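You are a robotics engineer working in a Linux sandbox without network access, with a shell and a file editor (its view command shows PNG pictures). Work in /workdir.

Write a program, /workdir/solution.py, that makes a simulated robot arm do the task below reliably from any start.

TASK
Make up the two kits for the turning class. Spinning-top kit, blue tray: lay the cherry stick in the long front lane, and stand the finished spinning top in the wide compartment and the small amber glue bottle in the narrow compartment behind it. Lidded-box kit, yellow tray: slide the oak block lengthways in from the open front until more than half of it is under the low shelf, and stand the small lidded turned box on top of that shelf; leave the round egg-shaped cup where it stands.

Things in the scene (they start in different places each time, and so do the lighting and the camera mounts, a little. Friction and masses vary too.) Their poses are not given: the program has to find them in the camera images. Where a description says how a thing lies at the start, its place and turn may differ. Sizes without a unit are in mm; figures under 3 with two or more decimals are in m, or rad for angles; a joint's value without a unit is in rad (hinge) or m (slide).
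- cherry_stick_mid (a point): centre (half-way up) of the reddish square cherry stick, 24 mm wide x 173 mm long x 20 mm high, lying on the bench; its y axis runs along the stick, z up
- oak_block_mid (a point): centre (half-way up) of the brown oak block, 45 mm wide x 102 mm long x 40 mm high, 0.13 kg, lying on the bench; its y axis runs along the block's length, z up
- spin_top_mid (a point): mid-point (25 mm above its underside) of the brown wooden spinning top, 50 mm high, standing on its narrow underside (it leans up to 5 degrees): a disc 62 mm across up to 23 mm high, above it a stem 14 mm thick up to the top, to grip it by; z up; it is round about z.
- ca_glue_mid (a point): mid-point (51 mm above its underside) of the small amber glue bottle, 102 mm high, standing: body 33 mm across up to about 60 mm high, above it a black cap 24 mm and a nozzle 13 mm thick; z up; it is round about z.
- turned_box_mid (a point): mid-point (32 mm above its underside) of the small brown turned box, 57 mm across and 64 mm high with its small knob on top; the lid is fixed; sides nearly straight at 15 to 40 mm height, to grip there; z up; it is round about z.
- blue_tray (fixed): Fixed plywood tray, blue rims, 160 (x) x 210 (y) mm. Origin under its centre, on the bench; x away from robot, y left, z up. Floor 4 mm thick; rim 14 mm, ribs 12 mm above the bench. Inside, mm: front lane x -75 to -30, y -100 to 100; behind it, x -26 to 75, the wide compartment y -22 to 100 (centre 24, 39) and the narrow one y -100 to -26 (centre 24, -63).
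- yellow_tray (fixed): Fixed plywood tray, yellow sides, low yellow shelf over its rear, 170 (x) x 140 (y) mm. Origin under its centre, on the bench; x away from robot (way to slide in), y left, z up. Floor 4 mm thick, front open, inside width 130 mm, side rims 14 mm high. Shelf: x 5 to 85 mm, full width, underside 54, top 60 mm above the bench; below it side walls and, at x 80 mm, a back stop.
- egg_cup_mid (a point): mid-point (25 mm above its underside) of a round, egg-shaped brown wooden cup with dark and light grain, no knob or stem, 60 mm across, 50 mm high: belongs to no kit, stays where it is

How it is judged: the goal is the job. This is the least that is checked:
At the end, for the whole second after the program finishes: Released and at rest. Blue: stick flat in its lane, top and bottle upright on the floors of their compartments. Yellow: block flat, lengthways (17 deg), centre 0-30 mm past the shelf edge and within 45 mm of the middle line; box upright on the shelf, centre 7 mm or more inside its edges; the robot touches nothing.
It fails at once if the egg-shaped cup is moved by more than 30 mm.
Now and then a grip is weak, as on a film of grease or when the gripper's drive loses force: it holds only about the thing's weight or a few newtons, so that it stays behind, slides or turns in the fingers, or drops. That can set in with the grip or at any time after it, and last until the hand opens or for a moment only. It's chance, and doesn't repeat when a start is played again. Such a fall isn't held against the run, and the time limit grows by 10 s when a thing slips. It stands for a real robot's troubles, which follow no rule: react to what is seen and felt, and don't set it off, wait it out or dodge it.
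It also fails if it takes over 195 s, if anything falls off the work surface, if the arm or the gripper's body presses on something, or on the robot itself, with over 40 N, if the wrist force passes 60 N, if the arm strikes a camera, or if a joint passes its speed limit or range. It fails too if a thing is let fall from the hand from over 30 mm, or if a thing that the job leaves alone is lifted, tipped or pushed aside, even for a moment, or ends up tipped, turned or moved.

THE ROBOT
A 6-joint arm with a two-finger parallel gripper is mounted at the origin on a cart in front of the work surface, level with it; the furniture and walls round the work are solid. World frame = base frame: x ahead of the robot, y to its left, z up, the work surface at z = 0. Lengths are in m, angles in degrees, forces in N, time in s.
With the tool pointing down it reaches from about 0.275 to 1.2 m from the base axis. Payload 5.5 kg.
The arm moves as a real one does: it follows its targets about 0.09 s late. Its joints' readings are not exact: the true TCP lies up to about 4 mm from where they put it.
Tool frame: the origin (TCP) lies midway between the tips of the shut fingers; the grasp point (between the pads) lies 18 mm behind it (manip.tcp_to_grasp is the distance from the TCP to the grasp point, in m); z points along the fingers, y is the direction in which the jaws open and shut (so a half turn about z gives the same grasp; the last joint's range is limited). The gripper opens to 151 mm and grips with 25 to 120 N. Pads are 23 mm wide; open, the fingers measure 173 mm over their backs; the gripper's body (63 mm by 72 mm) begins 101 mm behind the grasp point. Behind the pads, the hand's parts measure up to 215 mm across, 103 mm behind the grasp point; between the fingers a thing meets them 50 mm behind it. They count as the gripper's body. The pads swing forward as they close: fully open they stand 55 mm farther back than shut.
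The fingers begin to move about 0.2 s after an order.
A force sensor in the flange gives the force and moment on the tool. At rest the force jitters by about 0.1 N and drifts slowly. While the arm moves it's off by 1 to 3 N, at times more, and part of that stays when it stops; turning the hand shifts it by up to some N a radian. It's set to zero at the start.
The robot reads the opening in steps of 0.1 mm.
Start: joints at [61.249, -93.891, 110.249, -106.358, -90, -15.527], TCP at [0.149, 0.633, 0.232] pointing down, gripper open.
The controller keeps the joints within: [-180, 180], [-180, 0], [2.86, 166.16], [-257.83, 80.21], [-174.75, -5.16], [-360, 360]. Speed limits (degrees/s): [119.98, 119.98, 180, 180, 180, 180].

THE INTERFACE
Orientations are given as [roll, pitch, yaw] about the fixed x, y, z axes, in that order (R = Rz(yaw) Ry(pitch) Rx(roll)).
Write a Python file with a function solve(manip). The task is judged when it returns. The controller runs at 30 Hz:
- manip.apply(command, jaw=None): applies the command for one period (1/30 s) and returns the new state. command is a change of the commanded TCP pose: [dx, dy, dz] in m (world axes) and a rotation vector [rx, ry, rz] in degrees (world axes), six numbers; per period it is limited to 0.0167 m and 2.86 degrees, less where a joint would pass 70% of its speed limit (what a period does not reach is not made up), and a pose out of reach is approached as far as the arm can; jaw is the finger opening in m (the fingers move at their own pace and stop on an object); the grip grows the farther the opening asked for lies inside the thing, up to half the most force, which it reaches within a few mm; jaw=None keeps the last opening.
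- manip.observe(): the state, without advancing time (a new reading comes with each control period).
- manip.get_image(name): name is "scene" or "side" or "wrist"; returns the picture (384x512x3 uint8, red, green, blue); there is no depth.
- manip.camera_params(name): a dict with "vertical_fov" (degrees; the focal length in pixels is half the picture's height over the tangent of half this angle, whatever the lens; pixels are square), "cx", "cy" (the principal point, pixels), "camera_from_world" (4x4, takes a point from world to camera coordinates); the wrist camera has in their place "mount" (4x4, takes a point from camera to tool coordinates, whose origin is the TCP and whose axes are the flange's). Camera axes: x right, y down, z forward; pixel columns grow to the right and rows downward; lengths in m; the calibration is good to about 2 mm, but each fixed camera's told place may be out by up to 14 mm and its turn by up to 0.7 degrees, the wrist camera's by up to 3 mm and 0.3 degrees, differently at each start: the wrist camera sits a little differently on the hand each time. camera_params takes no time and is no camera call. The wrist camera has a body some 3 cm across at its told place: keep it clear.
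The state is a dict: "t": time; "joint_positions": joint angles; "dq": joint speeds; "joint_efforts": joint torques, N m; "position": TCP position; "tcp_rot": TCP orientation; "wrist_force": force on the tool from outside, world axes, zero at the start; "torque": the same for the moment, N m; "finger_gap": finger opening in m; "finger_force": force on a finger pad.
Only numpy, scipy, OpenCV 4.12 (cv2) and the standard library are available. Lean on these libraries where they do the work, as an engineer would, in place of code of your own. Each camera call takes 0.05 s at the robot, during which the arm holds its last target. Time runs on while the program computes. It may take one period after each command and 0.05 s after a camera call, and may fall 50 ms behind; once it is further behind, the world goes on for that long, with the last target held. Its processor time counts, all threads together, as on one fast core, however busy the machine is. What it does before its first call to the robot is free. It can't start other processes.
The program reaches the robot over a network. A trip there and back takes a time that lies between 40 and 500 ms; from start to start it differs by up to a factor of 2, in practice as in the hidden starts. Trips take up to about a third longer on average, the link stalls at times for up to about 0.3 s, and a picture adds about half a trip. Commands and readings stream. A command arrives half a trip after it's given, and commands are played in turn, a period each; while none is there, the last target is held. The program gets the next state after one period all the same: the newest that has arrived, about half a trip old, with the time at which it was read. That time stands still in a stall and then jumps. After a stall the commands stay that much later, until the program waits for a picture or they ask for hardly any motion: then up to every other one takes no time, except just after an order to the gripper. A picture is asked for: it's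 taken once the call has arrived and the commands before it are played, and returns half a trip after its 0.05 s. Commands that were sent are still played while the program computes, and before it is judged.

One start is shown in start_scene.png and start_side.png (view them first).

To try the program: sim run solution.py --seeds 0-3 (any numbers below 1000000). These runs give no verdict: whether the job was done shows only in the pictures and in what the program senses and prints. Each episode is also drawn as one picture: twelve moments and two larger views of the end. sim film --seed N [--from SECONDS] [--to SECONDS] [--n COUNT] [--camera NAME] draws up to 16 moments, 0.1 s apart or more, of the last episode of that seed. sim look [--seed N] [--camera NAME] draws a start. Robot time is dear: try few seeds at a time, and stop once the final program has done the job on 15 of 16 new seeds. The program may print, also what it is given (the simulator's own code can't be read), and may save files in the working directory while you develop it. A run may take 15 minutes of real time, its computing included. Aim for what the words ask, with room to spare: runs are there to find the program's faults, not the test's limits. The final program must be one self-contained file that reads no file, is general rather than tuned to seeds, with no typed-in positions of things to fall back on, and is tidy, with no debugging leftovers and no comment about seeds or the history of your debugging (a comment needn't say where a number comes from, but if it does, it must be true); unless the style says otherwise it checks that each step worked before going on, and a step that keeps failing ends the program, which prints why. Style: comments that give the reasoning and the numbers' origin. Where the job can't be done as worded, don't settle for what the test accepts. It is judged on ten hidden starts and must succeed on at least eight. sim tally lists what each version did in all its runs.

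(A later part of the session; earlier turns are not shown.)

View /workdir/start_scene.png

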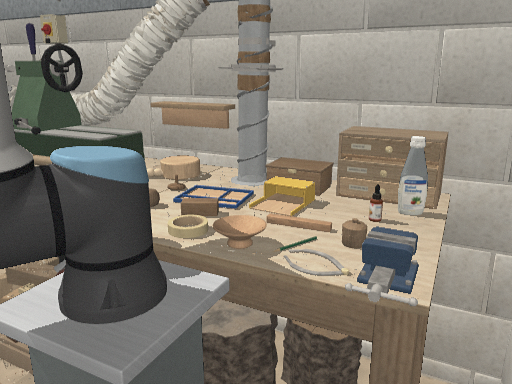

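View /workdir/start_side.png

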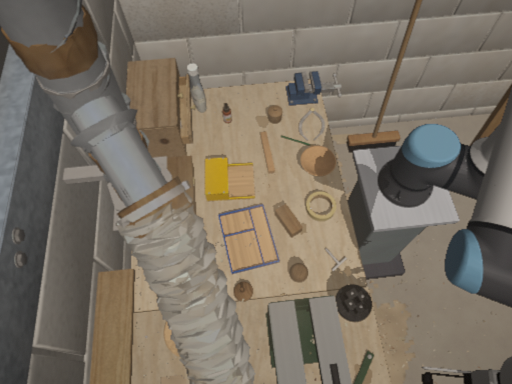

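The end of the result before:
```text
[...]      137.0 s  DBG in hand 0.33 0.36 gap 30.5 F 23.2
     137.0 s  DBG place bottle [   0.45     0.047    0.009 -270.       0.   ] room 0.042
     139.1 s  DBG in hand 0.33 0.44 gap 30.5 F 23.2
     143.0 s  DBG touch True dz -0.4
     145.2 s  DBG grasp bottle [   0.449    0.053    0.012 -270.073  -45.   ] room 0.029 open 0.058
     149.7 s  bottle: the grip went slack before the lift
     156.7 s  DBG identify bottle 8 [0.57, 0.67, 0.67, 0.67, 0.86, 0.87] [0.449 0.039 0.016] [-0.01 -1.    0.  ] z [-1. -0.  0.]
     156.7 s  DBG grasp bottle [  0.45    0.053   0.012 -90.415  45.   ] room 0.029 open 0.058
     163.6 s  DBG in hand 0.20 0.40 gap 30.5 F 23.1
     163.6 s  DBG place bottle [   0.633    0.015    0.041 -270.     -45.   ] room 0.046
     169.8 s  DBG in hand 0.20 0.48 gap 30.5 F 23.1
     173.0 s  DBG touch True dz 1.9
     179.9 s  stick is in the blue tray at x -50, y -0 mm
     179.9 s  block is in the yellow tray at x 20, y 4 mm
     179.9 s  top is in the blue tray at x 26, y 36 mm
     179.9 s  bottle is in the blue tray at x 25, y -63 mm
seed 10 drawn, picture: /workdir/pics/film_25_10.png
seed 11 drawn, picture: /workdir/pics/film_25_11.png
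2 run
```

```bash
cd /workdir; PYTHONPATH=dev python3 - <<'E'
from ed import Ed
e=Ed()
e.between("# Tighter for the round things","\n\n",'''# Tighter after the survey, where it must also tell a level thing from a leaning or fallen one.
CLOSE_FIT = {"stick": 1.6, "block": 1.4, "top": 1.4, "box": 1.4, "cup": 1.4, "bottle": 1.7}''')
e.rep('''    def seen_nearby(self''','''    def tolerance(self, name, T):
        """The misfit allowed; more for the block under the shelf, of which only a shaded stub shows."""
        x, y, z = (np.linalg.inv(self.trays["yellow tray"]) @ T)[:3, 3]
        return 2.3 if name == "block" and -0.02 < x < 0.04 and abs(y) < 0.05 and z < 0.03 else CLOSE_FIT[name]

    def seen_nearby(self''')
e.rep("error < CLOSE_FIT[name] and","error < self.tolerance(name, T) and")
e.rep("CLOSE_FIT[name] + 0.2","self.tolerance(name, T) + 0.2")
e.rep('''        spot = centre - 0.007 * along + 0.003 * UP
        return width, [(spot, yaw, tilt * np.cos(np.radians(yaw - heading(along))), cost)
                       for yaw in yaws for tilt, cost in ((45, 0), (40, 0.001), (50, 0.001), (0, 0.03))]
''','''        # Next to a rim the finger tips may have to stay a little higher.
        spots = [(centre - 0.007 * along + 0.003 * UP, 0), (centre - 0.007 * along + 0.0055 * UP, 0.005)]
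        return width, [(spot, yaw, tilt * np.cos(np.radians(yaw - heading(along))), cost + extra)
                       for spot, extra in spots for yaw in yaws
                       for tilt, cost in ((45, 0), (40, 0.001), (50, 0.001), (0, 0.03))]
''')
e.rep('''                return self.set_down(name, held, goal, opening, None if slip is None else slip[2])
''','''                if slip is not None:
                    self.disturbed.add(name)
                return self.set_down(name, held, goal, opening, 0 if slip is None else slip[2])
''')
e.between("    def set_down(","        self.note(f\"DBG touch",'''    def set_down(self, name, held, goal, opening, slid):
        """Lower the thing until it is felt to stand, let go and rise.

        A thing that has slipped or fallen sits less surely in the hand, so the slow part then
        starts higher. `slid` is only a rough figure: the hand may go as low as if it were zero.
        """
        arm, unsure = self.arm, name in self.disturbed
        slow_from = goal[2] + (0.020 if unsure else 0.010)
        if arm.where[2] > slow_from + MM:
            arm.move_z(slow_from, speed=0.12, max_force=12)
        # Pressing harder turns a pivoted thing flat. Under a weak grip nothing is felt:
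        # the thing just stays on the surface while the fingers slide on.
        felt = arm.touch_down(goal[2] - slid - 0.004, force=8 if unsure else 4)
''')
e.rep('''        self.things[name] = tool_pose(goal) @ held
''','''        self.things[name] = tool_pose(goal) @ held
        self.disturbed.add(name)
''')
e.rep('''        self.height_felt = False
''','''        self.disturbed = set()      # things that no longer rest as they did at the start
        self.height_felt = False
''')
e.rep('''        x, y = np.clip(self.things[name]''','''        self.disturbed.add(name)
        x, y = np.clip(self.things[name]''')
e.save()
E
sim run dev/rec.py --seeds 12-19 > out.txt; grep -vE "DBG (grasp|place|z_error)|picture" out.txt | awk '/DBG in hand/{if($7-$6<0.4 && $11>19)next} /DBG touch True/{if($7<2&&$7>-1)next} {print}'; grep -E "room 0.0[01]" out.txt
```

```text
seed 12: ran (102.46 s, 0.95 s of it while the program computed)
  peaks (forces smoothed over 0.04 s; joint_speed as a share of its limit): {'wrist_N': 20.14, 'joint_speed': 0.58}
  printed:
    /workdir/data/r61740.log
      34.7 s  block: no firm grip (gap 44.9 mm, 4 N)
     101.1 s  stick is in the blue tray at x -53, y -0 mm
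     101.1 s  block is in the yellow tray at x 20, y -2 mm
     101.1 s  top is in the blue tray at x 24, y 37 mm
     101.1 s  bottle is in the blue tray at x 24, y -64 mm
     101.1 s  box is in the yellow tray at x 44, y -1 mm
seed 13: ran (119.4 s, 0.47 s of it while the program computed)
  peaks (forces smoothed over 0.04 s; joint_speed as a share of its limit): {'wrist_N': 19.0, 'joint_speed': 0.57}
  printed:
    /workdir/data/r96040.log
      21.9 s  stick: no firm grip (gap 23.9 mm, 3 N)
      49.8 s  DBG recheck block err 1.05 shift 1.3
      56.2 s  DBG recheck block err 2.01 shift 0.9
      61.1 s  DBG in hand 0.07 4.00 gap 9.0 F 4.9
      61.1 s  DBG slip 0.10 [ 1.4 -0.3 16.5] rot 1.9
      69.6 s  top: the grip was failing, so it was put back
     118.0 s  DBG recheck block err 1.31 shift 0.4
     118.0 s  stick is in the blue tray at x -52, y -0 mm
     118.0 s  block is in the yellow tray at x 20, y -1 mm
     118.0 s  top is in the blue tray at x 24, y 38 mm
     118.0 s  bottle is in the blue tray at x 23, y -64 mm
     118.0 s  box is in the yellow tray at x 44, y -1 mm
seed 14: ran (111.65 s, 0.65 s of it while the program computed)
  peaks (forces smoothed over 0.04 s; joint_speed as a share of its limit): {'wrist_N': 22.64, 'joint_speed': 0.5}
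  printed:
    /workdir/data/r91330.log
      71.6 s  DBG carry z 0.117 via 0
      88.7 s  DBG in hand 0.21 1.03 gap 55.0 F 18.1
      88.7 s  DBG slip 0.24 [-0.  -0.2  1.9] rot 0.8
      93.0 s  box: the grip was failing, so it was put back
     110.3 s  stick is in the blue tray at x -53, y -1 mm
     110.3 s  block is in the yellow tray at x 20, y -3 mm
     110.3 s  top is in the blue tray at x 25, y 38 mm
     110.3 s  bottle is in the blue tray at x 23, y -64 mm
     110.3 s  box is in the yellow tray at x 45, y -2 mm
seed 15: ran (126.02 s, 0.76 s of it while the program computed)
  peaks (forces smoothed over 0.04 s; joint_speed as a share of its limit): {'wrist_N': 21.44, 'joint_speed': 0.61}
  printed:
    /workdir/data/r68056.log
      34.6 s  block: no firm grip (gap 44.9 mm, 2 N)
      54.5 s  DBG recheck block err 1.58 shift 7.9
      59.5 s  DBG in hand 0.12 3.50 gap 8.8 F 3.3
      59.5 s  DBG slip 0.10 [ 1.2  0.1 16.2] rot 1.5
      65.6 s  top: the grip was failing, so it was put back
      74.6 s  top: it left the fingers
      79.3 s  DBG recheck block err 2.31 shift 3.7
      79.3 s  DBG identify top 7 [0.31, 0.32, 3.11, 3.11, 3.49, 3.65] [ 0.479 -0.072  0.025] [0. 0. 1.] z [0. 0. 1.]
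     124.7 s  DBG recheck block err 1.93 shift 3.8
     124.7 s  stick is in the blue tray at x -53, y -1 mm
     124.7 s  block is in the yellow tray at x 20, y 0 mm
     124.7 s  top is in the blue tray at x 25, y 37 mm
     124.7 s  bottle is in the blue tray at x 24, y -64 mm
     124.7 s  box is in the yellow tray at x 44, y -2 mm
seed 16: ran (103.92 s, 0.62 s of it while the program computed)
  peaks (forces smoothed over 0.04 s; joint_speed as a share of its limit): {'wrist_N': 21.88, 'joint_speed': 0.55}
  printed:
    /workdir/data/r32062.log
      34.8 s  block: no firm grip (gap 44.8 mm, 5 N)
      55.7 s  DBG recheck block err 1.47 shift 7.5
     102.6 s  DBG recheck block err 1.82 shift 2.1
     102.6 s  stick is in the blue tray at x -53, y -1 mm
     102.6 s  block is in the yellow tray at x 19, y -2 mm
     102.6 s  top is in the blue tray at x 24, y 38 mm
     102.6 s  bottle is in the blue tray at x 23, y -64 mm
     102.6 s  box is in the yellow tray at x 45, y -2 mm
seed 17: ran (91.49 s, 0.52 s of it while the program computed)
  peaks (forces smoothed over 0.04 s; joint_speed as a share of its limit): {'wrist_N': 17.04, 'joint_speed': 0.54}
  printed:
    /workdir/data/r74685.log
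      90.2 s  stick is in the blue tray at x -53, y -1 mm
      90.2 s  block is in the yellow tray at x 19, y -3 mm
      90.2 s  top is in the blue tray at x 24, y 38 mm
      90.2 s  bottle is in the blue tray at x 24, y -64 mm
      90.2 s  box is in the yellow tray at x 43, y -2 mm
seed 18: ran (97.17 s, 0.57 s of it while the program computed)
  peaks (forces smoothed over 0.04 s; joint_speed as a share of its limit): {'wrist_N': 22.62, 'joint_speed': 0.48}
  printed:
    /workdir/data/r50352.log
      45.4 s  DBG recheck block err 1.03 shift 1.1
      51.7 s  DBG recheck block err 1.71 shift 1.4
      95.8 s  DBG recheck block err 1.15 shift 1.3
      95.8 s  stick is in the blue tray at x -53, y -3 mm
      95.8 s  block is in the yellow tray at x 20, y -1 mm
      95.8 s  top is in the blue tray at x 25, y 38 mm
      95.8 s  bottle is in the blue tray at x 24, y -65 mm
      95.8 s  box is in the yellow tray at x 43, y -2 mm
seed 19: ran (100.14 s, 0.78 s of it while the program computed)
  peaks (forces smoothed over 0.04 s; joint_speed as a share of its limit): {'wrist_N': 20.03, 'joint_speed': 0.63}
  printed:
    /workdir/data/r92235.log
      95.6 s  DBG recheck bottle err 1.97 shift 5.3
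      98.5 s  DBG identify bottle 6 [0.77, 0.8, 0.86, 0.87, 1.85, 1.96] [ 0.625 -0.229  0.055] [0. 0. 1.] z [-0. -0.  1.]
      98.5 s  stick is in the blue tray at x -53, y 0 mm
      98.5 s  block is in the yellow tray at x 21, y -1 mm
      98.5 s  top is in the blue tray at x 25, y 38 mm
      98.5 s  bottle is in the blue tray at x 24, y -63 mm
      98.5 s  box is in the yellow tray at x 45, y -2 mm
8 run
      31.4 s  DBG grasp block [  0.421  -0.154   0.013 -91.529   0.   ] room 0.018 open 0.071
      32.5 s  DBG grasp block [  0.421  -0.154   0.013 -91.558   0.   ] room 0.018 open 0.071
      13.8 s  DBG grasp stick [   0.471   -0.113    0.01  -269.061    0.   ] room 0.019 open 0.050
      16.2 s  DBG grasp stick [   0.471   -0.113    0.01  -269.084    0.   ] room 0.019 open 0.050
      32.4 s  DBG grasp block [  0.429   0.056   0.013 -75.277   0.   ] room 0.015 open 0.071
      33.7 s  DBG grasp block [  0.429   0.056   0.013 -75.362   0.   ] room 0.015 open 0.071
      62.1 s  DBG grasp bottle [  0.595   0.382   0.039 -90.     18.   ] room 0.010 open 0.058
      64.0 s  DBG grasp bottle [  0.594   0.382   0.039 -90.     18.   ] room 0.008 open 0.058
```

```bash
cd /workdir; cat > dev/t9.py <<'E'
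from t5 import *
o=[]
for f,ts in (('96040',(49.8,56.2)),('68056',(48.5,54.5)),('32062',(49.5,55.7)),('50352',(45.4,51.7))):
    V,tr,th=load(f'data/r{f}.log')
    for t in ts:
        v=min(V,key=lambda v:abs(v.t-t)); c=lambda a:cv2.resize(a[80:240,178:338],None,fx=2,fy=2)
        o+=[c((255*(v.im/255)**.7).astype('u1')),c(np.dstack([(v.maps['wood']*255).astype('u1')]*3))]
mont(o,'m1.png',4)
E
python3 dev/t9.py
```

View /workdir/m1.png

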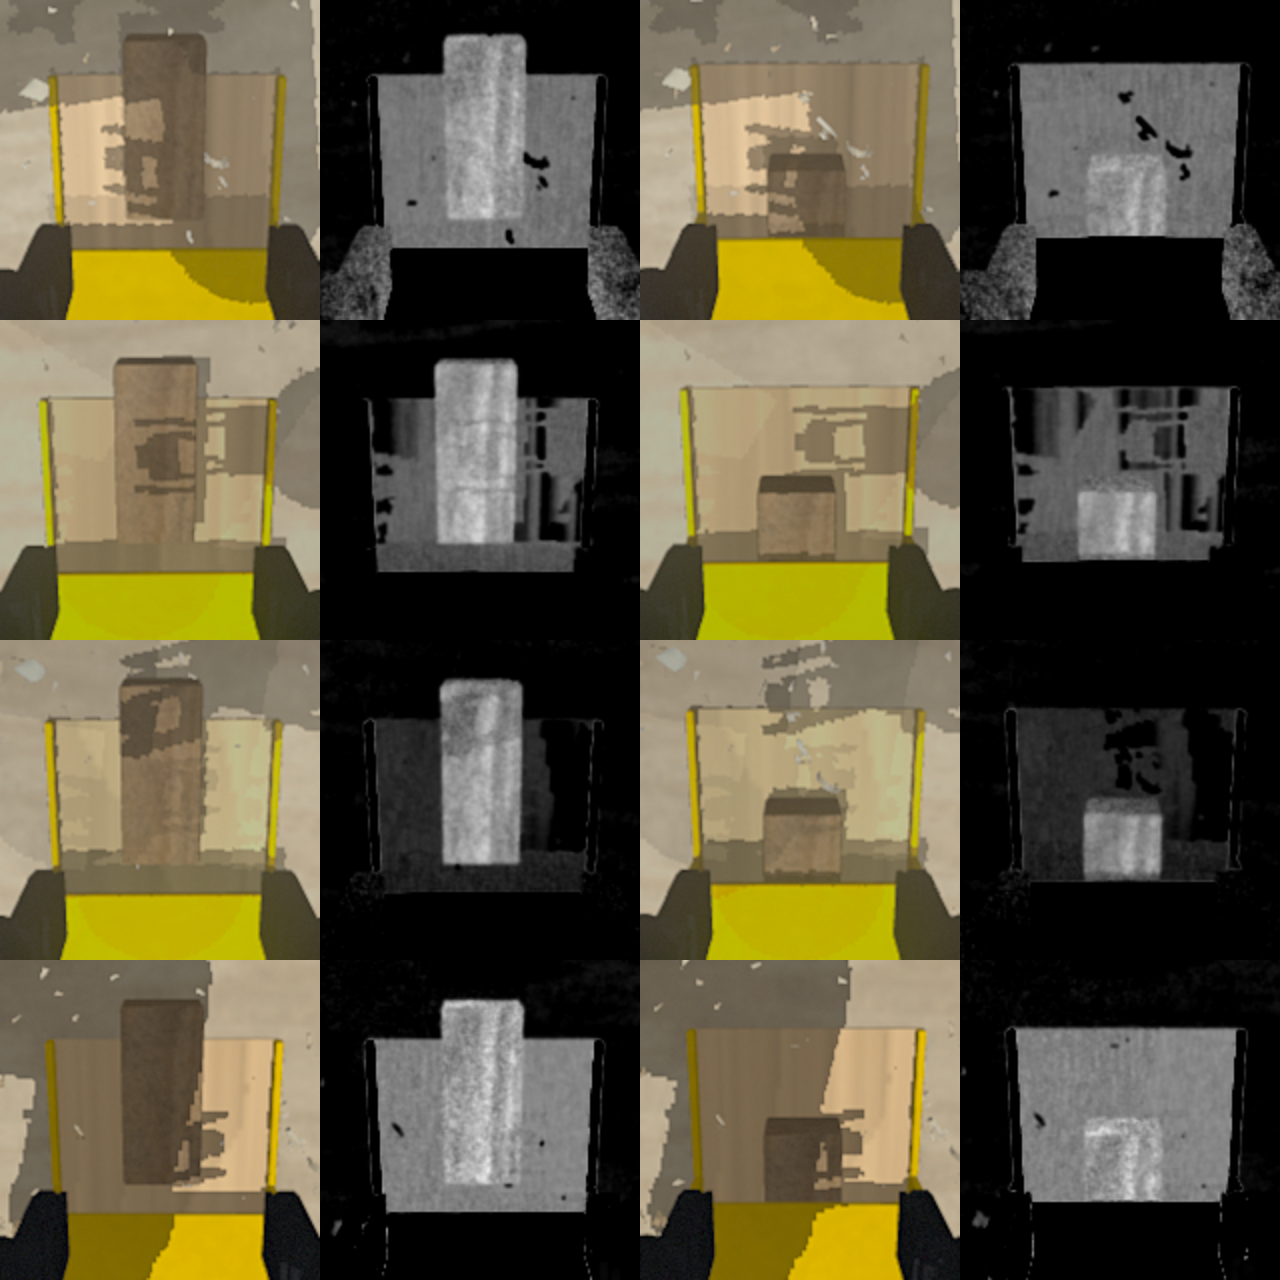

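```bash
cd /workdir; PYTHONPATH=dev python3 - <<'E'
from ed import Ed
e=Ed()
e.rep('''        self.maps = {''','''        self.dbg = red, warm, dark\n        self.maps = {''')
e.save()
E
cat > dev/t10.py <<'E'
from t5 import *
import solution as S
cases=[]
for f in sorted(glob.glob('data/r*.log')):
    par,ims,log=read(f); ims=[x for x in ims if abs(x[1]['position'][1])<.6]; cam=Camera(par); V=[mk(cam,*x) for x in ims[:9]]
    tr=find_trays(V); calibrate(cam,tr,V); cam.mount[2,3]-=.0022; Y=tr['yellow tray']
    for i,(im,s) in enumerate(ims):
        if abs(s['finger_gap']-.06)<.001 and s['position'][2]>.2 and np.hypot(*(s['position']-Y[:3,3])[:2])<.06:
            cases.append((Y,mk(cam,*ims[i-1],.0022),mk(cam,im,s,.0022),[mk(cam,*x,.0022) for x in ims[-2:]],[mk(cam,*x,.0022) for x in ims[4:9]])); break
ramp=lambda x,a,b:np.clip((x-a)/(b-a),0,1)
for k in (0,.15,.3,.45):
    r=[[],[],[],[]]
    for Y,a,b,fin,emp in cases:
        for v in [a,b,*fin,*emp]:
            if not hasattr(v,'w0'): v.w0=v.maps['wood']
            red,warm,dark=v.dbg; v.maps['wood']=(v.w0+k*np.clip(dark,-.3,1.6)*ramp(warm,.05,.12)*ramp(warm,.7,.4)).astype('f')
        for j,(V,x) in enumerate((([a],-.058),([b],.02),(fin,.02),(emp,.02))):
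            B=Y@resting('block',(x,-.002),90,FLOOR)
            c=[fit(n,B,V,hidden_by=[transform(Y,SHELF)]) for n in ('block','block face')]; c=[(e,np.linalg.norm((T-B)[:3,3])*1e3) for T,e in c]
            r[j].append('%.1f/%.0f'%min(c,key=lambda c:c[0]+.1*c[1]))
    print(k); [print('  ',*x) for x in r]
E
OMP_NUM_THREADS=1 python3 dev/t10.py
```

```text
0
   0.2/7 0.2/9 0.6/1 0.2/1 0.2/1 1.0/1 0.2/1 0.1/1 0.2/1 0.2/1 0.3/1 0.1/1 0.2/1 1.0/1 0.4/1
   0.2/6 0.3/7 0.9/1 0.3/1 0.5/1 1.7/0 0.2/1 0.2/0 0.4/2 0.2/1 0.2/0 0.2/0 0.2/1 2.0/1 0.6/0
   0.5/5 0.4/6 0.9/0 0.5/1 0.6/2 1.2/1 0.4/1 0.2/0 0.8/3 0.4/1 0.2/1 0.1/1 0.4/1 1.3/1 0.3/0
   4.0/15 4.0/0 3.0/4 2.9/5 3.5/12 3.7/17 3.3/9 3.9/5 3.5/13 3.6/15 3.8/8 3.4/22 3.8/14 3.7/19 3.6/20
0.15
   0.2/7 0.3/9 0.5/1 0.3/1 0.3/1 0.4/1 0.2/1 0.2/1 0.2/1 0.2/1 0.3/1 0.1/1 0.2/1 0.5/1 0.4/1
   0.2/6 0.3/7 0.7/0 0.3/1 0.4/1 0.6/1 0.3/1 0.3/0 0.8/3 0.3/1 0.2/0 0.2/0 0.3/1 0.7/1 0.7/0
   0.5/5 0.3/6 0.7/1 0.6/1 1.0/2 0.5/1 0.4/1 0.2/0 1.1/2 0.4/1 0.2/1 0.1/1 1.0/1 0.5/0 0.3/0
   4.0/0 3.9/8 3.0/4 3.3/11 3.8/6 3.9/10 3.5/8 3.6/16 3.5/11 3.5/17 3.8/8 3.3/21 3.4/10 3.7/19 3.7/12
0.3
   0.3/7 0.3/9 0.5/1 0.3/1 0.3/1 0.4/1 0.2/1 0.2/1 0.3/1 0.3/1 0.4/1 0.2/1 0.2/1 0.5/1 0.4/1
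   0.2/6 0.3/7 0.7/1 0.3/1 0.5/1 0.4/1 0.3/1 0.3/0 0.8/3 0.3/1 0.3/0 0.2/0 0.3/1 0.9/1 0.6/0
   0.5/5 0.3/6 0.7/1 0.6/1 0.6/1 0.4/1 0.4/1 0.2/0 1.3/2 0.4/1 0.2/1 0.1/1 0.3/1 0.4/0 0.3/0
   3.7/1 2.6/13 3.0/4 3.0/14 2.8/14 3.8/10 3.6/9 3.6/11 3.5/12 2.7/19 3.8/10 3.1/20 3.3/9 2.6/21 3.7/19
0.45
   0.3/7 0.4/9 0.4/1 0.3/1 0.4/1 0.4/1 0.2/1 0.2/1 0.4/1 0.3/1 0.4/1 0.2/1 0.3/1 0.5/1 0.5/1
   0.2/6 0.3/7 0.7/1 0.3/1 0.5/1 0.4/1 0.3/1 0.3/0 0.8/3 0.3/1 0.3/0 0.2/0 0.3/1 0.9/1 0.5/0
   0.5/5 0.3/6 0.6/1 0.6/1 0.4/1 0.5/1 0.4/1 0.2/0 1.0/2 0.4/1 0.2/1 0.1/1 0.2/1 0.4/0 0.4/0
   3.8/1 2.4/12 2.9/4 3.0/12 2.8/14 3.7/13 3.7/10 3.7/6 3.2/12 2.7/19 3.7/9 3.2/20 3.0/6 2.5/21 3.7/10
```

```bash
cd /workdir; PYTHONPATH=dev python3 - <<'E'
from ed import Ed
e=Ed()
e.between("        # Measured against the bench","    def blank(",'''        # Measured against the bench: the wooden things are 0.1 to 0.2 redder, amber over 0.3,
        # plywood up to 0.11; shadows are up to 1.0 darker, the bottle's cap more.
        blue = ramp(red + warm, -0.3, -0.9) * ramp(dark, 2.4, 2.0)
        yellow = ramp(warm, 0.3, 1.0) * ramp(red, 0.4, 0.3)
        amber = ramp(red, 0.22, 0.36) * ramp(dark, 2.4, 2.0)
        # On reddish plywood the things stand out mainly by being darker. Plywood and things are
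        # both warmer than the bench, so the bench's shadows can be left out of that.
        wood = (ramp(red, 0.0, 0.2) + 0.32 * ramp(dark, 0.0, 1.6) * ramp(warm, 0.05, 0.12)) * ramp(warm, 0.7, 0.4)
        # Blue rims get about the shade of the plywood beside them, so that they make no strong edge.
        wood = np.maximum(wood, 0.2 * cv2.dilate(blue, None))
        # The bottle is amber glass, grey label or black cap, and not tray paint.
        bottle = np.maximum.reduce([ramp(red, 0.12, 0.3), ramp(red + warm, -0.06, -0.22), ramp(dark, 0.85, 1.5)])
        bottle *= 1 - cv2.dilate(np.maximum(ramp(red + warm, -0.55, -0.75) * ramp(dark, 2.0, 1.6), yellow), None)
        self.maps = {"blue": blue, "yellow": yellow, "wood": wood,
                     "bottle": cv2.morphologyEx(bottle, cv2.MORPH_CLOSE, None),
                     "amber": cv2.dilate(cv2.medianBlur(amber, 3), np.ones((15, 15)))}

''')
e.rep("levels=(0.65, 0.52, 0.42, 0.33)","levels=(0.75, 0.65, 0.52, 0.42, 0.33)")
e.rep("levels=(0.7, 0.55, 0.4)","levels=(0.85, 0.72, 0.62, 0.52, 0.4)")
e.rep("return 2.3 if name","return 2.0 if name")
e.rep('''        starts, centres = [], []
''','''        # Against plywood a thing may make no patch of its own, so also try round its last known place.
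        last, centres = self.things[name], []
        around = [last[:2, 3] + (dx, dy) for dx in (-0.025, 0, 0.025) for dy in (-0.025, 0, 0.025)]
        starts = [resting(name, xy, heading(last[:3, 0]), floor) for xy in around for floor in self.surfaces(xy)]
''')
e.save()
s=open('solution.py').read().replace("    for i, j in zip(*linear_sum_assignment(errors)):","    E.append(errors)\n    for i, j in zip(*linear_sum_assignment(errors)):")
open('dev/sol2.py','w').write("E=[]\n"+s)
E
cat > dev/t11.py <<'E'
from lg import *
from sol2 import *
import glob,time,itertools
for f in sorted(glob.glob('data/r*.log')):
    par,ims,log=read(f); ims=[x for x in ims if abs(x[1]['position'][1])<.6]; cam=Camera(par)
    V=[View(cam,im,pose(s['position'],*s['tcp_rot'][::-1]),s['finger_gap']) for im,s in ims[:9]]
    t=time.process_time(); tr=find_trays(V); e0=[fit(n,T,V,reaches=(4,))[1] for n,T in tr.items()]; calibrate(cam,tr,V); th=find_things(V); t=time.process_time()-t
    c=sorted(E[-1][[0,1,2],list(p)].sum() for p in itertools.permutations(range(E[-1].shape[1]),3))
    print(f,round(t,1),np.round(e0,1),[round(float(fit(n,T,V,reaches=(4,))[1]),2) for n,T in th.items()],E[-1].shape[1],'margin %.1f'%(c[1]-c[0]),*[th[n][:2,3].round(2) for n in ('top','box','bottle','cup')])
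E
OMP_NUM_THREADS=1 python3 dev/t11.py; cat solution.py | sed -n '/^def axis/,$p'
```

```text
data/r17824.log 2.0 [1.2 1.3] [0.18, 0.24, 0.57, 0.32, 0.58, 0.53] 4 margin 1.9 [0.63 0.28] [ 0.45 -0.4 ] [ 0.64 -0.29] [0.44 0.26]
data/r18270.log 1.8 [1.3 0.9] [0.22, 0.26, 0.38, 0.27, 0.5, 0.52] 3 margin 2.2 [ 0.53 -0.29] [ 0.46 -0.35] [0.61 0.32] [0.43 0.27]
data/r19404.log 1.5 [1.4 0.9] [0.19, 0.32, 0.49, 0.4, 0.37, 0.48] 4 margin 2.5 [0.4  0.24] [0.59 0.32] [ 0.43 -0.34] [ 0.59 -0.3 ]
data/r19705.log 1.6 [1.5 0.9] [0.18, 0.32, 0.49, 0.39, 0.36, 0.48] 4 margin 2.6 [0.4  0.24] [0.59 0.32] [ 0.43 -0.34] [ 0.59 -0.3 ]
data/r23738.log 1.5 [1.3 1.1] [0.23, 0.26, 0.39, 0.29, 0.36, 0.45] 4 margin 2.5 [0.41 0.3 ] [0.57 0.3 ] [ 0.41 -0.41] [ 0.59 -0.32]
data/r32062.log 1.4 [1.4 1.3] [0.25, 0.34, 0.65, 0.33, 0.45, 0.59] 3 margin 2.2 [ 0.61 -0.33] [0.42 0.32] [0.59 0.29] [ 0.47 -0.33]
data/r44034.log 1.7 [1.2 0.8] [0.18, 0.29, 0.29, 0.3, 0.49, 0.52] 3 margin 1.7 [ 0.55 -0.36] [ 0.41 -0.35] [0.61 0.38] [0.41 0.28]
data/r50352.log 1.4 [1.4 1. ] [0.24, 0.32, 0.47, 0.33, 0.43, 0.53] 4 margin 1.9 [ 0.48 -0.34] [0.62 0.3 ] [ 0.59 -0.36] [0.44 0.28]
data/r52955.log 1.3 [1.2 0.8] [0.17, 0.29, 0.29, 0.31, 0.48, 0.52] 3 margin 1.9 [ 0.55 -0.36] [ 0.41 -0.35] [0.61 0.38] [0.41 0.28]
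data/r53132.log 1.8 [0.8 0.7] [0.22, 0.27, 0.97, 0.31, 0.54, 0.56] 3 margin 2.1 [ 0.45 -0.34] [0.41 0.33] [0.6  0.31] [ 0.55 -0.36]
data/r58758.log 1.5 [1.2 1.3] [0.22, 0.27, 0.88, 0.39, 0.6, 0.56] 4 margin 1.9 [ 0.59 -0.39] [ 0.4  -0.33] [0.58 0.3 ] [0.44 0.29]
data/r61740.log 1.4 [1.1 0.7] [0.21, 0.3, 0.36, 0.44, 0.33, 0.49] 4 margin 1.9 [ 0.61 -0.37] [0.59 0.35] [0.48 0.31] [ 0.45 -0.38]
data/r68056.log 1.2 [1.5 1.7] [0.21, 0.3, 0.5, 0.31, 0.66, 0.7] 3 margin 1.7 [ 0.6  -0.39] [ 0.44 -0.38] [0.39 0.27] [0.58 0.31]
data/r74685.log 1.3 [1.1 0.9] [0.19, 0.36, 0.42, 0.35, 0.28, 0.46] 4 margin 2.0 [0.63 0.32] [0.44 0.25] [ 0.62 -0.34] [ 0.45 -0.39]
data/r91330.log 1.3 [1.  0.7] [0.2, 0.35, 1.08, 0.34, 0.38, 0.48] 4 margin 1.9 [ 0.48 -0.31] [0.62 0.34] [0.46 0.3 ] [ 0.57 -0.35]
data/r92235.log 1.3 [1.  0.7] [0.28, 0.32, 0.67, 0.33, 0.57, 0.54] 4 margin 1.9 [ 0.45 -0.32] [ 0.57 -0.39] [0.59 0.38] [0.41 0.27]
data/r93715.log 1.3 [1.1 0.9] [0.39, 0.33, 1.11, 0.37, 0.71, 0.55] 3 margin 2.3 [ 0.51 -0.31] [ 0.6  -0.33] [0.42 0.28] [0.66 0.29]
data/r96040.log 1.4 [1.1 1. ] [0.21, 0.4, 0.84, 0.29, 0.58, 0.53] 4 margin 1.9 [0.57 0.28] [ 0.54 -0.33] [0.4 0.3] [ 0.46 -0.37]
data/r99566.log 1.5 [1.  0.8] [0.19, 0.27, 0.5, 0.33, 0.35, 0.54] 3 margin 2.4 [0.37 0.32] [0.59 0.35] [ 0.44 -0.31] [ 0.56 -0.33]
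def axis(name, T):
    return T[:3, 1] if name in LONG else T[:3, 2]


def is_lying(name, T):
    return name not in LONG and T[2, 2] < np.cos(np.radians(35))


def mid_bench(where):
    """A pose near `where` at which the upright hand can turn freely."""
    return np.array([0.48, np.clip(where[1], -0.15, 0.10), where[2], where[3], 0.0])


def room_at(where, points, obstacles):
    """Room round the hand at a pose, and round the wrist on the way up from there."""
    T = tool_pose(where)
    # The wrist is a column, 60 mm in radius, whose joint lies 0.40 m behind the TCP. It must stay
    # over the bench and not fold up against the base.
    column = transform(T, [(0, 0, -z) for z in (0.30, 0.36, 0.42)])
    x, y, _ = column[-1]
    if np.hypot(x, y) < 0.40 or x < 0.25 or not -0.44 < y < 0.36:
        return -np.inf
    column = np.vstack([column + rise * UP for rise in np.linspace(0, TRAVEL - where[2], 4)])
    to_hose = np.linalg.norm(column[:, None] - HOSE, axis=2).min() - 0.065 - 0.060
    return min(clearance(transform(T, points), obstacles), to_hose - 0.01)


def squared_up(name, held):
    """A thing's pose in the tool frame once the flat pads have centred and aligned it."""
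    R = held[:3, :3]
    if name in LONG:
        across = R[:, np.argmax(abs(R[1]))]
        before, after = across, [0, np.sign(across[1]), 0]
    else:
        before, after = R[:, 2], R[:, 2] * (1, 0, 1)
    turn = Rotation.align_vectors([after], [before])[0].as_rotvec()
    return nudged(held, np.r_[0, -held[1, 3], 0, turn])


class Job:
    def __init__(self, manip):
        self.arm = Arm(manip)
        self.trays, self.things = {}, {}
        self.disturbed = set()      # things that no longer rest as they did at the start
        self.height_felt = False

    def note(self, text):
        print(f"{self.arm.state['t']:6.1f} s  {text}")

    def obstacles(self, but):
        known = {**self.trays, **self.things}
        return np.array(FURNITURE + [o for name in known if name != but for o in footprint(name, known[name])])

    def travel(self, x, y, yaw, z=TRAVEL, tilt=0.0, jaw=None):
        """Bring the empty hand over a place, passing above everything on the bench."""
        arm, goal = self.arm, np.array([x, y, z, yaw, tilt])
        if arm.where[2] < TRAVEL - MM:
            arm.move_z(TRAVEL)
        if jaw is not None:
            arm.set_jaw(jaw)
        if abs(arm.where[4]) > STEEP:
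            arm.move(mid_bench(arm.where))
        if abs(tilt) > STEEP:
            arm.move(mid_bench(goal))
        arm.move(goal, speed=0.45)
        arm.wait_jaw()

    # -- seeing

    def survey(self, stops):
        views = []
        for x, y, z, yaw in stops:
            self.travel(x, y, yaw, z, jaw=Arm.OPEN)
            views.append(self.arm.look())
        return views

    def first_look(self):
        self.arm.move([0.22, 0.36, 0.28, 10, 0], speed=0.45)        # round the end of the lathe
        views = self.survey(SURVEY)
        self.trays = find_trays(views)
        calibrate(self.arm.camera, self.trays, views)
        self.things = find_things(views)
        if len(self.things) < 6:
            self.things = find_things(views + self.survey([(x, y, 0.21, -180) for x, y, _, _ in SURVEY[:3:-1]]))
        missing = [name for name in (*PLACES, "cup") if name not in self.things]
        if missing:
            raise Failure("not found: " + ", ".join(missing))

    def hidden_by(self, name, T):
        under = name == "block" and T[2, 3] < SHELF_TOP
        return [transform(self.trays["yellow tray"], SHELF)] if under else []

    def tolerance(self, name, T):
        """The misfit allowed; more for the block under the shelf, of which only a shaded stub shows."""
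        x, y, z = (np.linalg.inv(self.trays["yellow tray"]) @ T)[:3, 3]
        return 2.0 if name == "block" and -0.02 < x < 0.04 and abs(y) < 0.05 and z < 0.03 else CLOSE_FIT[name]

    def seen_nearby(self, name, views):
        """Update a thing's pose, provided it looks as expected and lies about where expected."""
        expected = self.things[name]
        shapes = [name, name + " face"] if name in LONG and expected[2, 2] > 0.9 else [name]
        found = []
        for shape in shapes:
            T, error = fit(shape, expected, views, hidden_by=self.hidden_by(name, expected))
            shift = np.linalg.norm((T - expected)[:3, 3])
            self.note(f"DBG recheck {shape} err {error:.2f} shift {shift / MM:.1f}")
            if error < self.tolerance(name, T) and shift < 0.02:
                found.append((error + 0.1 * shift / MM, T))
        if found:
            self.things[name] = min(found, key=lambda result: result[0])[1]
        return bool(found)

    def confirm(self, name):
        if not self.seen_nearby(name, [self.arm.look()]):
            raise Lost("it is not seen where it should be")

    def surfaces(self, xy):
        """Heights of the level surfaces at a place."""
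        bx, by, _ = transform(np.linalg.inv(self.trays["blue tray"]), [*xy, 0])
        yx, yy, _ = transform(np.linalg.inv(self.trays["yellow tray"]), [*xy, 0])
        if abs(yx) < 0.085 and abs(yy) < 0.07:
            return [FLOOR, SHELF_TOP] if yx > 0 else [FLOOR]
        return [FLOOR] if abs(bx) < 0.08 and abs(by) < 0.105 else [0.0]

    def guesses(self, name, views):
        """Ways in which a thing that fell could rest, on each patch of its colour that is not accounted for."""
        # Against plywood a thing may make no patch of its own, so also try round its last known place.
        last, centres = self.things[name], []
        around = [last[:2, 3] + (dx, dy) for dx in (-0.025, 0, 0.025) for dy in (-0.025, 0, 0.025)]
        starts = [resting(name, xy, heading(last[:3, 0]), floor) for xy in around for floor in self.surfaces(xy)]
        for height in (0.02, 0.05, 0.085):
            for patch in blobs(views, COLOUR[name], height, 0.0006, levels=(0.85, 0.72, 0.62, 0.52, 0.4)):
                centre, (short, long), angle = rectangle(patch)
                if short > 0.09 or long > 0.2 or any(np.hypot(*(centre - c)) < 0.01 for c in centres):
                    continue
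                centres.append(centre)
                for floor in self.surfaces(centre):
                    if name in LONG:
                        starts += [resting(name, centre, angle - 90, floor, pitch) for pitch in (0, 90)]
                        continue
                    starts.append(resting(name, centre, 0, floor))
                    turns = {"top": (), "bottle": (0, 180), "box": range(0, 360, 45)}[name]
                    starts += [resting(name, centre, angle + turn, floor, 90) for turn in turns]
        return starts

    def identify(self, name, views):
        """Find a thing anywhere in the views, in whatever pose."""
        for other in self.things:
            if other != name:
                self.seen_nearby(other, views)
                for view in views:
                    view.blank(other, self.things[other])

        def refine(T, freedoms, reaches):
            return fit(name, T, views, freedoms, self.hidden_by(name, T), reaches)

        rough = sorted((refine(T, SLIDE, (16, 12, 8, 4)) for T in self.guesses(name, views)), key=lambda r: r[1])
        T, error = refine(self.things[name], SLIDE, (16, 12, 8, 4, 4))
        fits = [(T, error - 0.1)] if abs(lowest(name, T) - self.surfaces(T[:2, 3])[0]) < 2 * MM else []
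        for T in [T] + [T for T, _ in rough[:3]]:
            level = refine(T, SLIDE, (6, 4, 4))
            if min(abs(lowest(name, T) - np.array(self.surfaces(level[0][:2, 3])))) < 2 * MM:
                fits.append(level)
            # It may also lie on a rim. With all six freedoms a fit always does a little
            # better, so it has to differ clearly and win by a margin.
            leaning, error = refine(T, ANY, (12, 8, 6, 4, 4, 4))
            differs = abs(leaning[2, 3] - T[2, 3]) > 4 * MM or abs(axis(name, leaning) - axis(name, T))[2] > 0.06
            if differs and -4 * MM < lowest(name, leaning) < SHELF_TOP + 5 * MM:
                fits.append((leaning, error + 0.2))
        if not fits:
            return False
        T, error = min(fits, key=lambda result: result[1])
        self.note(f"DBG identify {name} {len(fits)} {sorted(round(float(f[1]), 2) for f in fits)[:6]} {T[:3, 3].round(3)} {axis(name, T).round(2)} z {T[2, :3].round(2)}")
        if error > self.tolerance(name, T) + 0.2:
            return False
        if name in ("top", "box") and fit("cup", resting("cup", T[:2, 3]), views)[1] < error:
            return False
        self.things[name] = T
        return True

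    def search(self, name):
        """Look for a thing: from three sides round where it was last known, then over the whole bench."""
        self.disturbed.add(name)
        x, y = np.clip(self.things[name][:2, 3], (0.44, -0.30), (0.58, 0.17))
        near = [(x - 0.05, y, TRAVEL, -180), (x, y + 0.07, TRAVEL, -180), (x, y - 0.09, TRAVEL, -180)]
        for stops in (near, SURVEY[::-1]):
            if self.identify(name, self.survey(stops)):
                return
        raise Failure(f"the {name} cannot be found again in a pose that can be handled")

    def in_tray(self, name):
        return np.linalg.inv(self.trays[PLACES[name][0]]) @ self.things[name]

    def rests_level(self, name):
        T = self.things[name]
        level = abs(axis(name, T)[2]) < 0.05 and abs(T[2, :3]).max() > 0.99 if name in LONG else T[2, 2] > 0.985
        return level and abs(lowest(name, T) - PLACES[name][2]) < 5 * MM

    def is_home(self, name):
        T = self.in_tray(name)
        x, y = T[:2, 3] / MM
        if not self.rests_level(name):
            return False
        if name == "block":
            return 10 < x < 32 and abs(y) < 38 and abs(T[0, 1]) > np.cos(np.radians(12))
        if name == "box":
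            return 25 < x < 65 and abs(y) < 50
        # The whole thing lies between the rims and ribs, give or take 1 mm.
        low, high = {"stick": ((-75, -100), (-30, 100)), "top": ((-26, -22), (75, 100)),
                     "bottle": ((-26, -100), (75, -26))}[name]
        points = transform(T, np.vstack(SHAPES[name]))[:, :2] / MM
        return (points > np.subtract(low, 1)).all() and (points < np.add(high, 1)).all()

    def block_can_slide(self):
        T = self.in_tray("block")
        return (self.rests_level("block") and -0.075 < T[0, 3] < BLOCK_HOME and abs(T[1, 3]) < 0.03
                and abs(T[0, 1]) > np.cos(np.radians(15)))

    # -- planning

    def grasp_options(self, name, T):
        """The width to grip, and (spot between the pads, yaw, tilt, cost in m of room) for each way to do it."""
        centre, along = T[:3, 3], axis(name, T)
        yaws = [yaw for yaw in heading(along) + np.arange(-540, 361, 180) if -300 < yaw < 10]
        if name in LONG:
            sides = SIDES[name]
            width, height = sides if abs(T[2, 2]) > abs(T[2, 0]) else sides[::-1]
            # The lane is narrower than stick plus fingers, so the tips go only 9 mm down its
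            # sides and end just over the rim; on the block they stay 16 mm up, over any rim.
            spot = centre + UP * (height / 2 - 0.001 if name == "stick" else 0.024 - height / 2)
            slope = {yaw: -np.degrees(np.arcsin(along[2])) * np.cos(np.radians(yaw - heading(along))) for yaw in yaws}
            return width, [(spot + shift * along, yaw, slope[yaw] + lean, 0.6 * abs(shift) + abs(lean) * MM)
                           for yaw in yaws for shift in (0, -0.012, 0.012, -0.03, 0.03) for lean in (0, LEAN, -LEAN)]
        width, rise = GRIPS[name]
        if not is_lying(name, T):
            return width, [(centre + rise * along, yaw, lean, (lean - LEAN) * 0.0005)
                           for yaw in range(-270, -29, 10) for lean in (LEAN, 1.5 * LEAN, 2 * LEAN)]
        if name == "top":
            raise Failure("the top lies on its side, where its stem cannot be gripped")
        # Gripped with the hand leaning towards its head end, a lying thing stands up when the
        # hand leans the other way. Gripped from straight above it can only be moved.
        # Next to a rim the finger tips may have to stay a little higher.
        spots = [(centre - 0.007 * along + 0.003 * UP, 0), (centre - 0.007 * along + 0.0055 * UP, 0.005)]
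        return width, [(spot, yaw, tilt * np.cos(np.radians(yaw - heading(along))), cost + extra)
                       for spot, extra in spots for yaw in yaws
                       for tilt, cost in ((45, 0), (40, 0.001), (50, 0.001), (0, 0.03))]
< truncated lines 266-270 >
...s = []
        for opening in (width + 0.026, width + 0.016):
            points = np.vstack([hand_points(opening), hand_points(width)])
            for spot, yaw, tilt, cost in options:
                down = tool_pose([0, 0, 0, yaw, tilt])[:3, 2]
                where = np.array([*(spot + (0.008 + pad_setback(width)) * down), yaw, tilt])
                room = room_at(where, points, obstacles)
                # A wider opening forgives more; less turning of the hand saves time.
                score = min(room, 0.025) - cost + opening / 2 - abs(yaw - self.arm.where[3]) * 2e-5
                if room > (0.012 if abs(tilt) > STEEP else 0.002):
                    plans.append((score, where, width, opening, room))
        if not plans:
            raise Failure(f"no room for the hand at the {name}")
        best = max(plans, key=lambda plan: plan[0])
        self.note(f"DBG grasp {name} {best[1].round(3)} room {best[4]:.3f} open {best[3]:.3f}")
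        return best[1:]

    def plan_place(self, name, held, opening):
        """Where the tool must be to set the held thing down level."""
        tray, spot, surface = PLACES[name]
        tray, obstacles = self.trays[tray], self.obstacles(name)
        x, _, z = axis(name, held)
        spots, yaws = [transform(tray, [*spot, 0])], np.arange(-300, 1, 10)
        tilt = np.degrees(np.arctan2(-x, -z))
        points = hand_points(opening)
        points = points[points[:, 2] < -0.035]      # the finger tips are meant to come close
        if name in LONG:
            tilt = np.degrees(np.arctan(-z / x))
            yaws = [heading(tray[:3, 0]) - (90 if name == "stick" else 180)]
        elif abs(tilt) > 60:
            # Too far over to stand up in one go: lay it on free bench, square to the arm's reach.
            tilt, surface, yaws = 0.0, 0.0, [-90, -270]
            spots = [np.array([a, b, 0]) for a in (0.45, 0.48) for b in (-0.1, -0.03, 0.04)]
            points = np.vstack([hand_points(opening), transform(held, np.vstack(SHAPES[name])) - 0.01 * UP])
        plans = []
        for yaw in yaws:
            thing = tool_pose([0, 0, 0, yaw, tilt]) @ held
            for spot in spots:
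                where = np.array([*(spot - thing[:3, 3])[:2], surface - lowest(name, thing), yaw, tilt])
                room = room_at(where, points, obstacles)
                if room > 0.002:
                    plans.append((min(room, 0.04) - abs(yaw - self.arm.where[3]) * 3e-5, where, room))
        if not plans:
            raise Failure(f"no room to set the {name} down")
        best = max(plans, key=lambda plan: plan[0])
        self.note(f"DBG place {name} {best[1].round(3)} room {best[2]:.3f}")
        return best[1]

    def plan_carry(self, name, held, goal):
        """Way points that keep the thing 25 mm over whatever it passes, and otherwise low."""
        start = self.arm.where
        obstacles = np.vstack([self.obstacles(name), post(0, 0, 2, 0)])     # the bench counts too
        body = np.vstack(SHAPES[name])
        body = np.vstack([body * (1, k, 1) for k in (1, 0.6, 0.2)]) if name in LONG else body[::3]
        points = np.vstack([hand_points(self.arm.gap()), transform(held, body)])
        middle = (start + goal) / 2
        detours = [[], [np.r_[0.47, middle[1:]]], [np.r_[0.47, goal[1:]]], [np.r_[0.55, middle[1:]]],
                   [np.r_[0.47, start[1:]], np.r_[0.47, goal[1:]]]]
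        if max(abs(start[4]), abs(goal[4])) > STEEP:
            detours = [[mid_bench(start), mid_bench(goal)]]
        plans = []
        for detour in detours:
            route = [start, *detour, goal]
            height, length = start[2], 0.0
            for a, b in zip(route, route[1:]):
                length += np.hypot(*(b - a)[:2]) + 0.1
                count = int(np.hypot(*(b - a)[:2]) / 0.02 + abs(b - a)[3:].max() / 10) + 2
                swept = np.vstack([transform(tool_pose([*w[:2], 0, *w[3:]]), points)
                                   for w in np.linspace(a, b, count)])
                level, above = gaps(swept, obstacles)
                height = np.max(0.025 - above, initial=height, where=level < 0.010)
            plans.append((6 * height + length, height, route))
        _, height, route = min(plans, key=lambda plan: plan[0])
        if height > TRAVEL + 0.03:
            raise Failure(f"no clear way for the {name}")
        self.note(f"DBG carry z {height:.3f} via {len(route) - 2}")
        return [np.r_[w[:2], height, w[3:]] for w in route]

    # -- handling

    def feel_height(self, name):
        """Touch a lying thing's top with shut fingers: the read TCP height may be 4 mm off."""
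        arm, top = self.arm, 2 * self.things[name][2, 3]
        arm.set_jaw(0.0)
        arm.move_z(top + 0.007)
        arm.wait_jaw()
        if not arm.touch_down(top - 0.007):
            raise Lost("its top was not felt")
        arm.correct_height(top)
        self.height_felt = True
        self.note(f"DBG z_error {arm.z_error / MM:.1f}")
        arm.move_z(top + 0.006)

    def in_hand(self, name, view, starts):
        """Fit the held thing, in the tool frame; flat pads let it only slide and pivot.

        Sideways shifts are allowed too, to take up what is left of the camera's error.
        """
        freedoms = np.vstack([ANY[:3], np.r_[0, 0, 0, view.tool[:3, 1]]])
        T, _ = best_fit(name, [view.tool @ start for start in starts], [view], freedoms=freedoms,
                        reaches=(12, 8, 6, 4, 4, 4))
        seen = np.linalg.inv(view.tool) @ T
        return seen, self.typical_misfit(name, view, seen)

    def typical_misfit(self, name, view, seen):
        """The median, as part of the outline may be lost against furniture of the same colour."""
        misfit = view.edges(name, view.tool @ seen, 4)[1]
        return np.median(np.fmin(abs(misfit), 4)) if len(misfit) else 4.0

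    def slip(self, name, first_seen, first_error):
        """How the thing has moved in the fingers since the grip, as a twist; None if it has not.

        One view gives the pose along the line of sight only roughly. So the test is
        just whether the outline seen at the grip still fits; only if not is it fitted anew.
        """
        view = self.arm.look()
        if self.arm.slipped_out():
            raise Lost("it left the fingers")
        error = self.typical_misfit(name, view, first_seen)
        self.note(f"DBG in hand {first_error:.2f} {error:.2f} "
                  f"gap {self.arm.gap() / MM:.1f} F {self.arm.state['finger_force']:.1f}")
        if error < first_error + 0.6:
            return None
        starts = [nudged(first_seen, np.r_[0, 0, 0.005, 0, angle, 0]) for angle in (0, -0.35, 0.35, -0.7, 0.7)]
        seen, error = self.in_hand(name, view, starts)
        shift = (seen - first_seen)[:3, 3]
        pivot = Rotation.from_matrix(seen[:3, :3] @ first_seen[:3, :3].T).as_rotvec()
        self.note(f"DBG slip {error:.2f} {(shift / MM).round(1)} rot {np.degrees(pivot[1]):.1f}")
        # Setting down rights small pivots by itself, and no thing can slide far without falling out.
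        if error > first_error + 0.4 or np.linalg.norm(pivot) < np.radians(15):
            pivot[:] = 0
        return np.r_[np.clip(shift, (-0.01, 0, 0), (0.01, 0, 0.008 if name == "stick" else 0.025)), pivot]

    def set_down(self, name, held, goal, opening, slid):
        """Lower the thing until it is felt to stand, let go and rise.

        A thing that has slipped or fallen sits less surely in the hand, so the slow part then
        starts higher. `slid` is only a rough figure: the hand may go as low as if it were zero.
        """
        arm, unsure = self.arm, name in self.disturbed
        slow_from = goal[2] + (0.020 if unsure else 0.010)
        if arm.where[2] > slow_from + MM:
            arm.move_z(slow_from, speed=0.12, max_force=12)
        # Pressing harder turns a pivoted thing flat. Under a weak grip nothing is felt:
        # the thing just stays on the surface while the fingers slide on.
        felt = arm.touch_down(goal[2] - slid - 0.004, force=8 if unsure else 4)
        self.note(f"DBG touch {felt} dz {(arm.where[2] - goal[2]) / MM:.1f}")
        arm.release(opening)
        self.things[name] = tool_pose(goal) @ held
        self.disturbed.add(name)
        arm.move_z(TRAVEL)

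    def pick(self, name):
        """Grip a thing; returns its pose in the tool frame and the opening that lets it go."""
        arm = self.arm
        where, width, opening, room = self.plan_grasp(name)
        self.travel(*where[:2], where[3], tilt=where[4], jaw=opening)
        if abs(where[4]) < STEEP:
            # A last look from just above cancels the arm's error at this very place.
            self.confirm(name)
            where, width, opening, room = self.plan_grasp(name)
            self.travel(*where[:2], where[3], tilt=where[4], jaw=opening)
        if not self.height_felt and abs(where[4]) < 1:
            self.feel_height(name)
            arm.set_jaw(opening)
            arm.wait_jaw()
        if room < 0.008:
            # Close to a rim or a neighbour, feel the way over the last stretch.
            arm.move_z(where[2] + 0.022, speed=0.22, max_force=12)
            if arm.touch_down(where[2] + MM) and arm.where[2] > where[2] + 0.004:
                raise Lost("a finger landed on something")
            where = arm.where
        arm.move_z(where[2], speed=0.22, max_force=12)
        arm.settle()
        arm.grip(width)
        return squared_up(name, np.linalg.inv(tool_pose(where)) @ self.things[name]), min(opening, width + 0.018)

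    def trial_lift(self, name, first_seen):
        """Lift a little and check the grip: what slips now has not far to fall."""
        arm, start = self.arm, self.arm.where[2]
        arm.step()
        if arm.state["finger_force"] < FIRM / 2:
            raise WeakGrip("the grip went slack before the lift")
        try:
            arm.move_z(start + 0.015, speed=0.1)
            failing = self.slip(name, *first_seen) is not None or arm.state["finger_force"] < FIRM / 2
        except Lost:
            raise WeakGrip("it stayed behind")
        if failing:
            arm.touch_down(start)
            raise WeakGrip("the grip was failing, so it was put back")

    def deliver(self, name, gripped, first_seen, opening):
        """Carry the held thing to its place and set it down, allowing for any slip on the way."""
        arm, held, slip = self.arm, gripped, None
        for _ in range(3):
            goal = self.plan_place(name, held, opening)
            try:
                for point in self.plan_carry(name, held, goal):
                    arm.move(point, speed=0.2, max_force=18)
                before, slip = slip, self.slip(name, *first_seen)
                if slip is not None:
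                    held = nudged(gripped, slip)
                    if before is None:
                        self.note(f"the {name} has moved in the fingers")
                        continue
                if slip is not None:
                    self.disturbed.add(name)
                return self.set_down(name, held, goal, opening, 0 if slip is None else slip[2])
            except Blocked:
                self.note(f"the {name} struck something; lifting it clear")
                arm.move_z(arm.where[2] + 0.03, max_force=40)
        raise Failure(f"the {name} cannot be brought to its place")

    def transfer(self, name):
        """Pick a thing up, set it down on its place, and look at it there."""
        arm = self.arm
        gripped, opening = self.pick(name)
        first_seen = self.in_hand(name, arm.look(), [gripped])
        self.trial_lift(name, first_seen)
        try:
            self.deliver(name, gripped, first_seen, opening)
        except Lost:
            if arm.holding:     # it fell, about where the hand is now
                self.things[name][:2, 3] = (tool_pose(arm.where) @ gripped)[:2, 3]
            raise
        if abs(arm.where[4]) > STEEP:
            self.travel(*self.things[name][:2, 3], -180, tilt=LEAN)
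        self.confirm(name)

    def slide_block(self):
        """Push the block's tail with the fingers a little apart: two points keep it straight."""
        arm, tray, T = self.arm, self.trays["yellow tray"], self.in_tray("block")
        yaw = heading(tray[:3, 0]) - 180
        tail = 0.051 + 0.0115       # from the block's centre to the TCP when the pads' edges touch it
        y = T[1, 3] - 0.051 * T[1, 1] / T[0, 1]
        start = transform(tray, [T[0, 3] - tail - 0.012, y, 0.016])
        end = transform(tray, [BLOCK_HOME - tail, y, 0.016])
        self.travel(*start[:2], yaw, jaw=0.016)
        arm.move_z(start[2], speed=0.25, max_force=12)
        arm.settle()
        arm.move([*end, yaw, 0], speed=0.04, max_force=8)       # sliding takes about 1 N
        self.things["block"] = tray @ nudged(T, np.r_[BLOCK_HOME - T[0, 3], y - T[1, 3], 0, 0, 0, 0])
        arm.move([*(end - 0.008 * tray[:3, 0]), yaw, 0], speed=0.1)
        arm.set_jaw(0.06)
        arm.move_z(TRAVEL)
        self.confirm("block")

    def bring_home(self, name):
        for _ in range(8):
            if self.is_home(name):
                return
            try:
                if name == "block" and self.block_can_slide():
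                    self.slide_block()
                else:
                    self.transfer(name)
            except (Lost, WeakGrip) as trouble:
                self.note(f"{name}: {trouble}")
                # Open only enough to be sure of letting go: the hand may be between other things.
                self.arm.release(self.arm.gap() + 0.016)
                # A second pick begins with a look of its own, except with the hand tilted steeply.
                if isinstance(trouble, Lost) or abs(self.arm.where[4]) > STEEP:
                    self.search(name)
        if not self.is_home(name):
            raise Failure(f"the {name} is still not in its place after eight tries")

    def run(self):
        self.first_look()
        for _ in range(3):
            for name in PLACES:
                self.bring_home(name)
            # Later work may have disturbed earlier work, so look at everything once more.
            stops = [(0.55, T[1, 3], TRAVEL, -180) for T in self.trays.values()]
            views = self.survey(sorted(stops, key=lambda stop: abs(stop[1] - self.arm.where[1])))
            for name in [name for name in PLACES if not self.seen_nearby(name, views)]:
                self.search(name)
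            if all(self.is_home(name) for name in PLACES):
                for name in PLACES:
                    x, y = self.in_tray(name)[:2, 3] / MM
                    self.note(f"{name} is in the {PLACES[name][0]} at x {x:.0f}, y {y:.0f} mm")
                return
        raise Failure("the kits do not stay made up")


def solve(manip):
    try:
        Job(manip).run()
    except (Failure, Lost) as reason:
        print("stopped:", reason)
```

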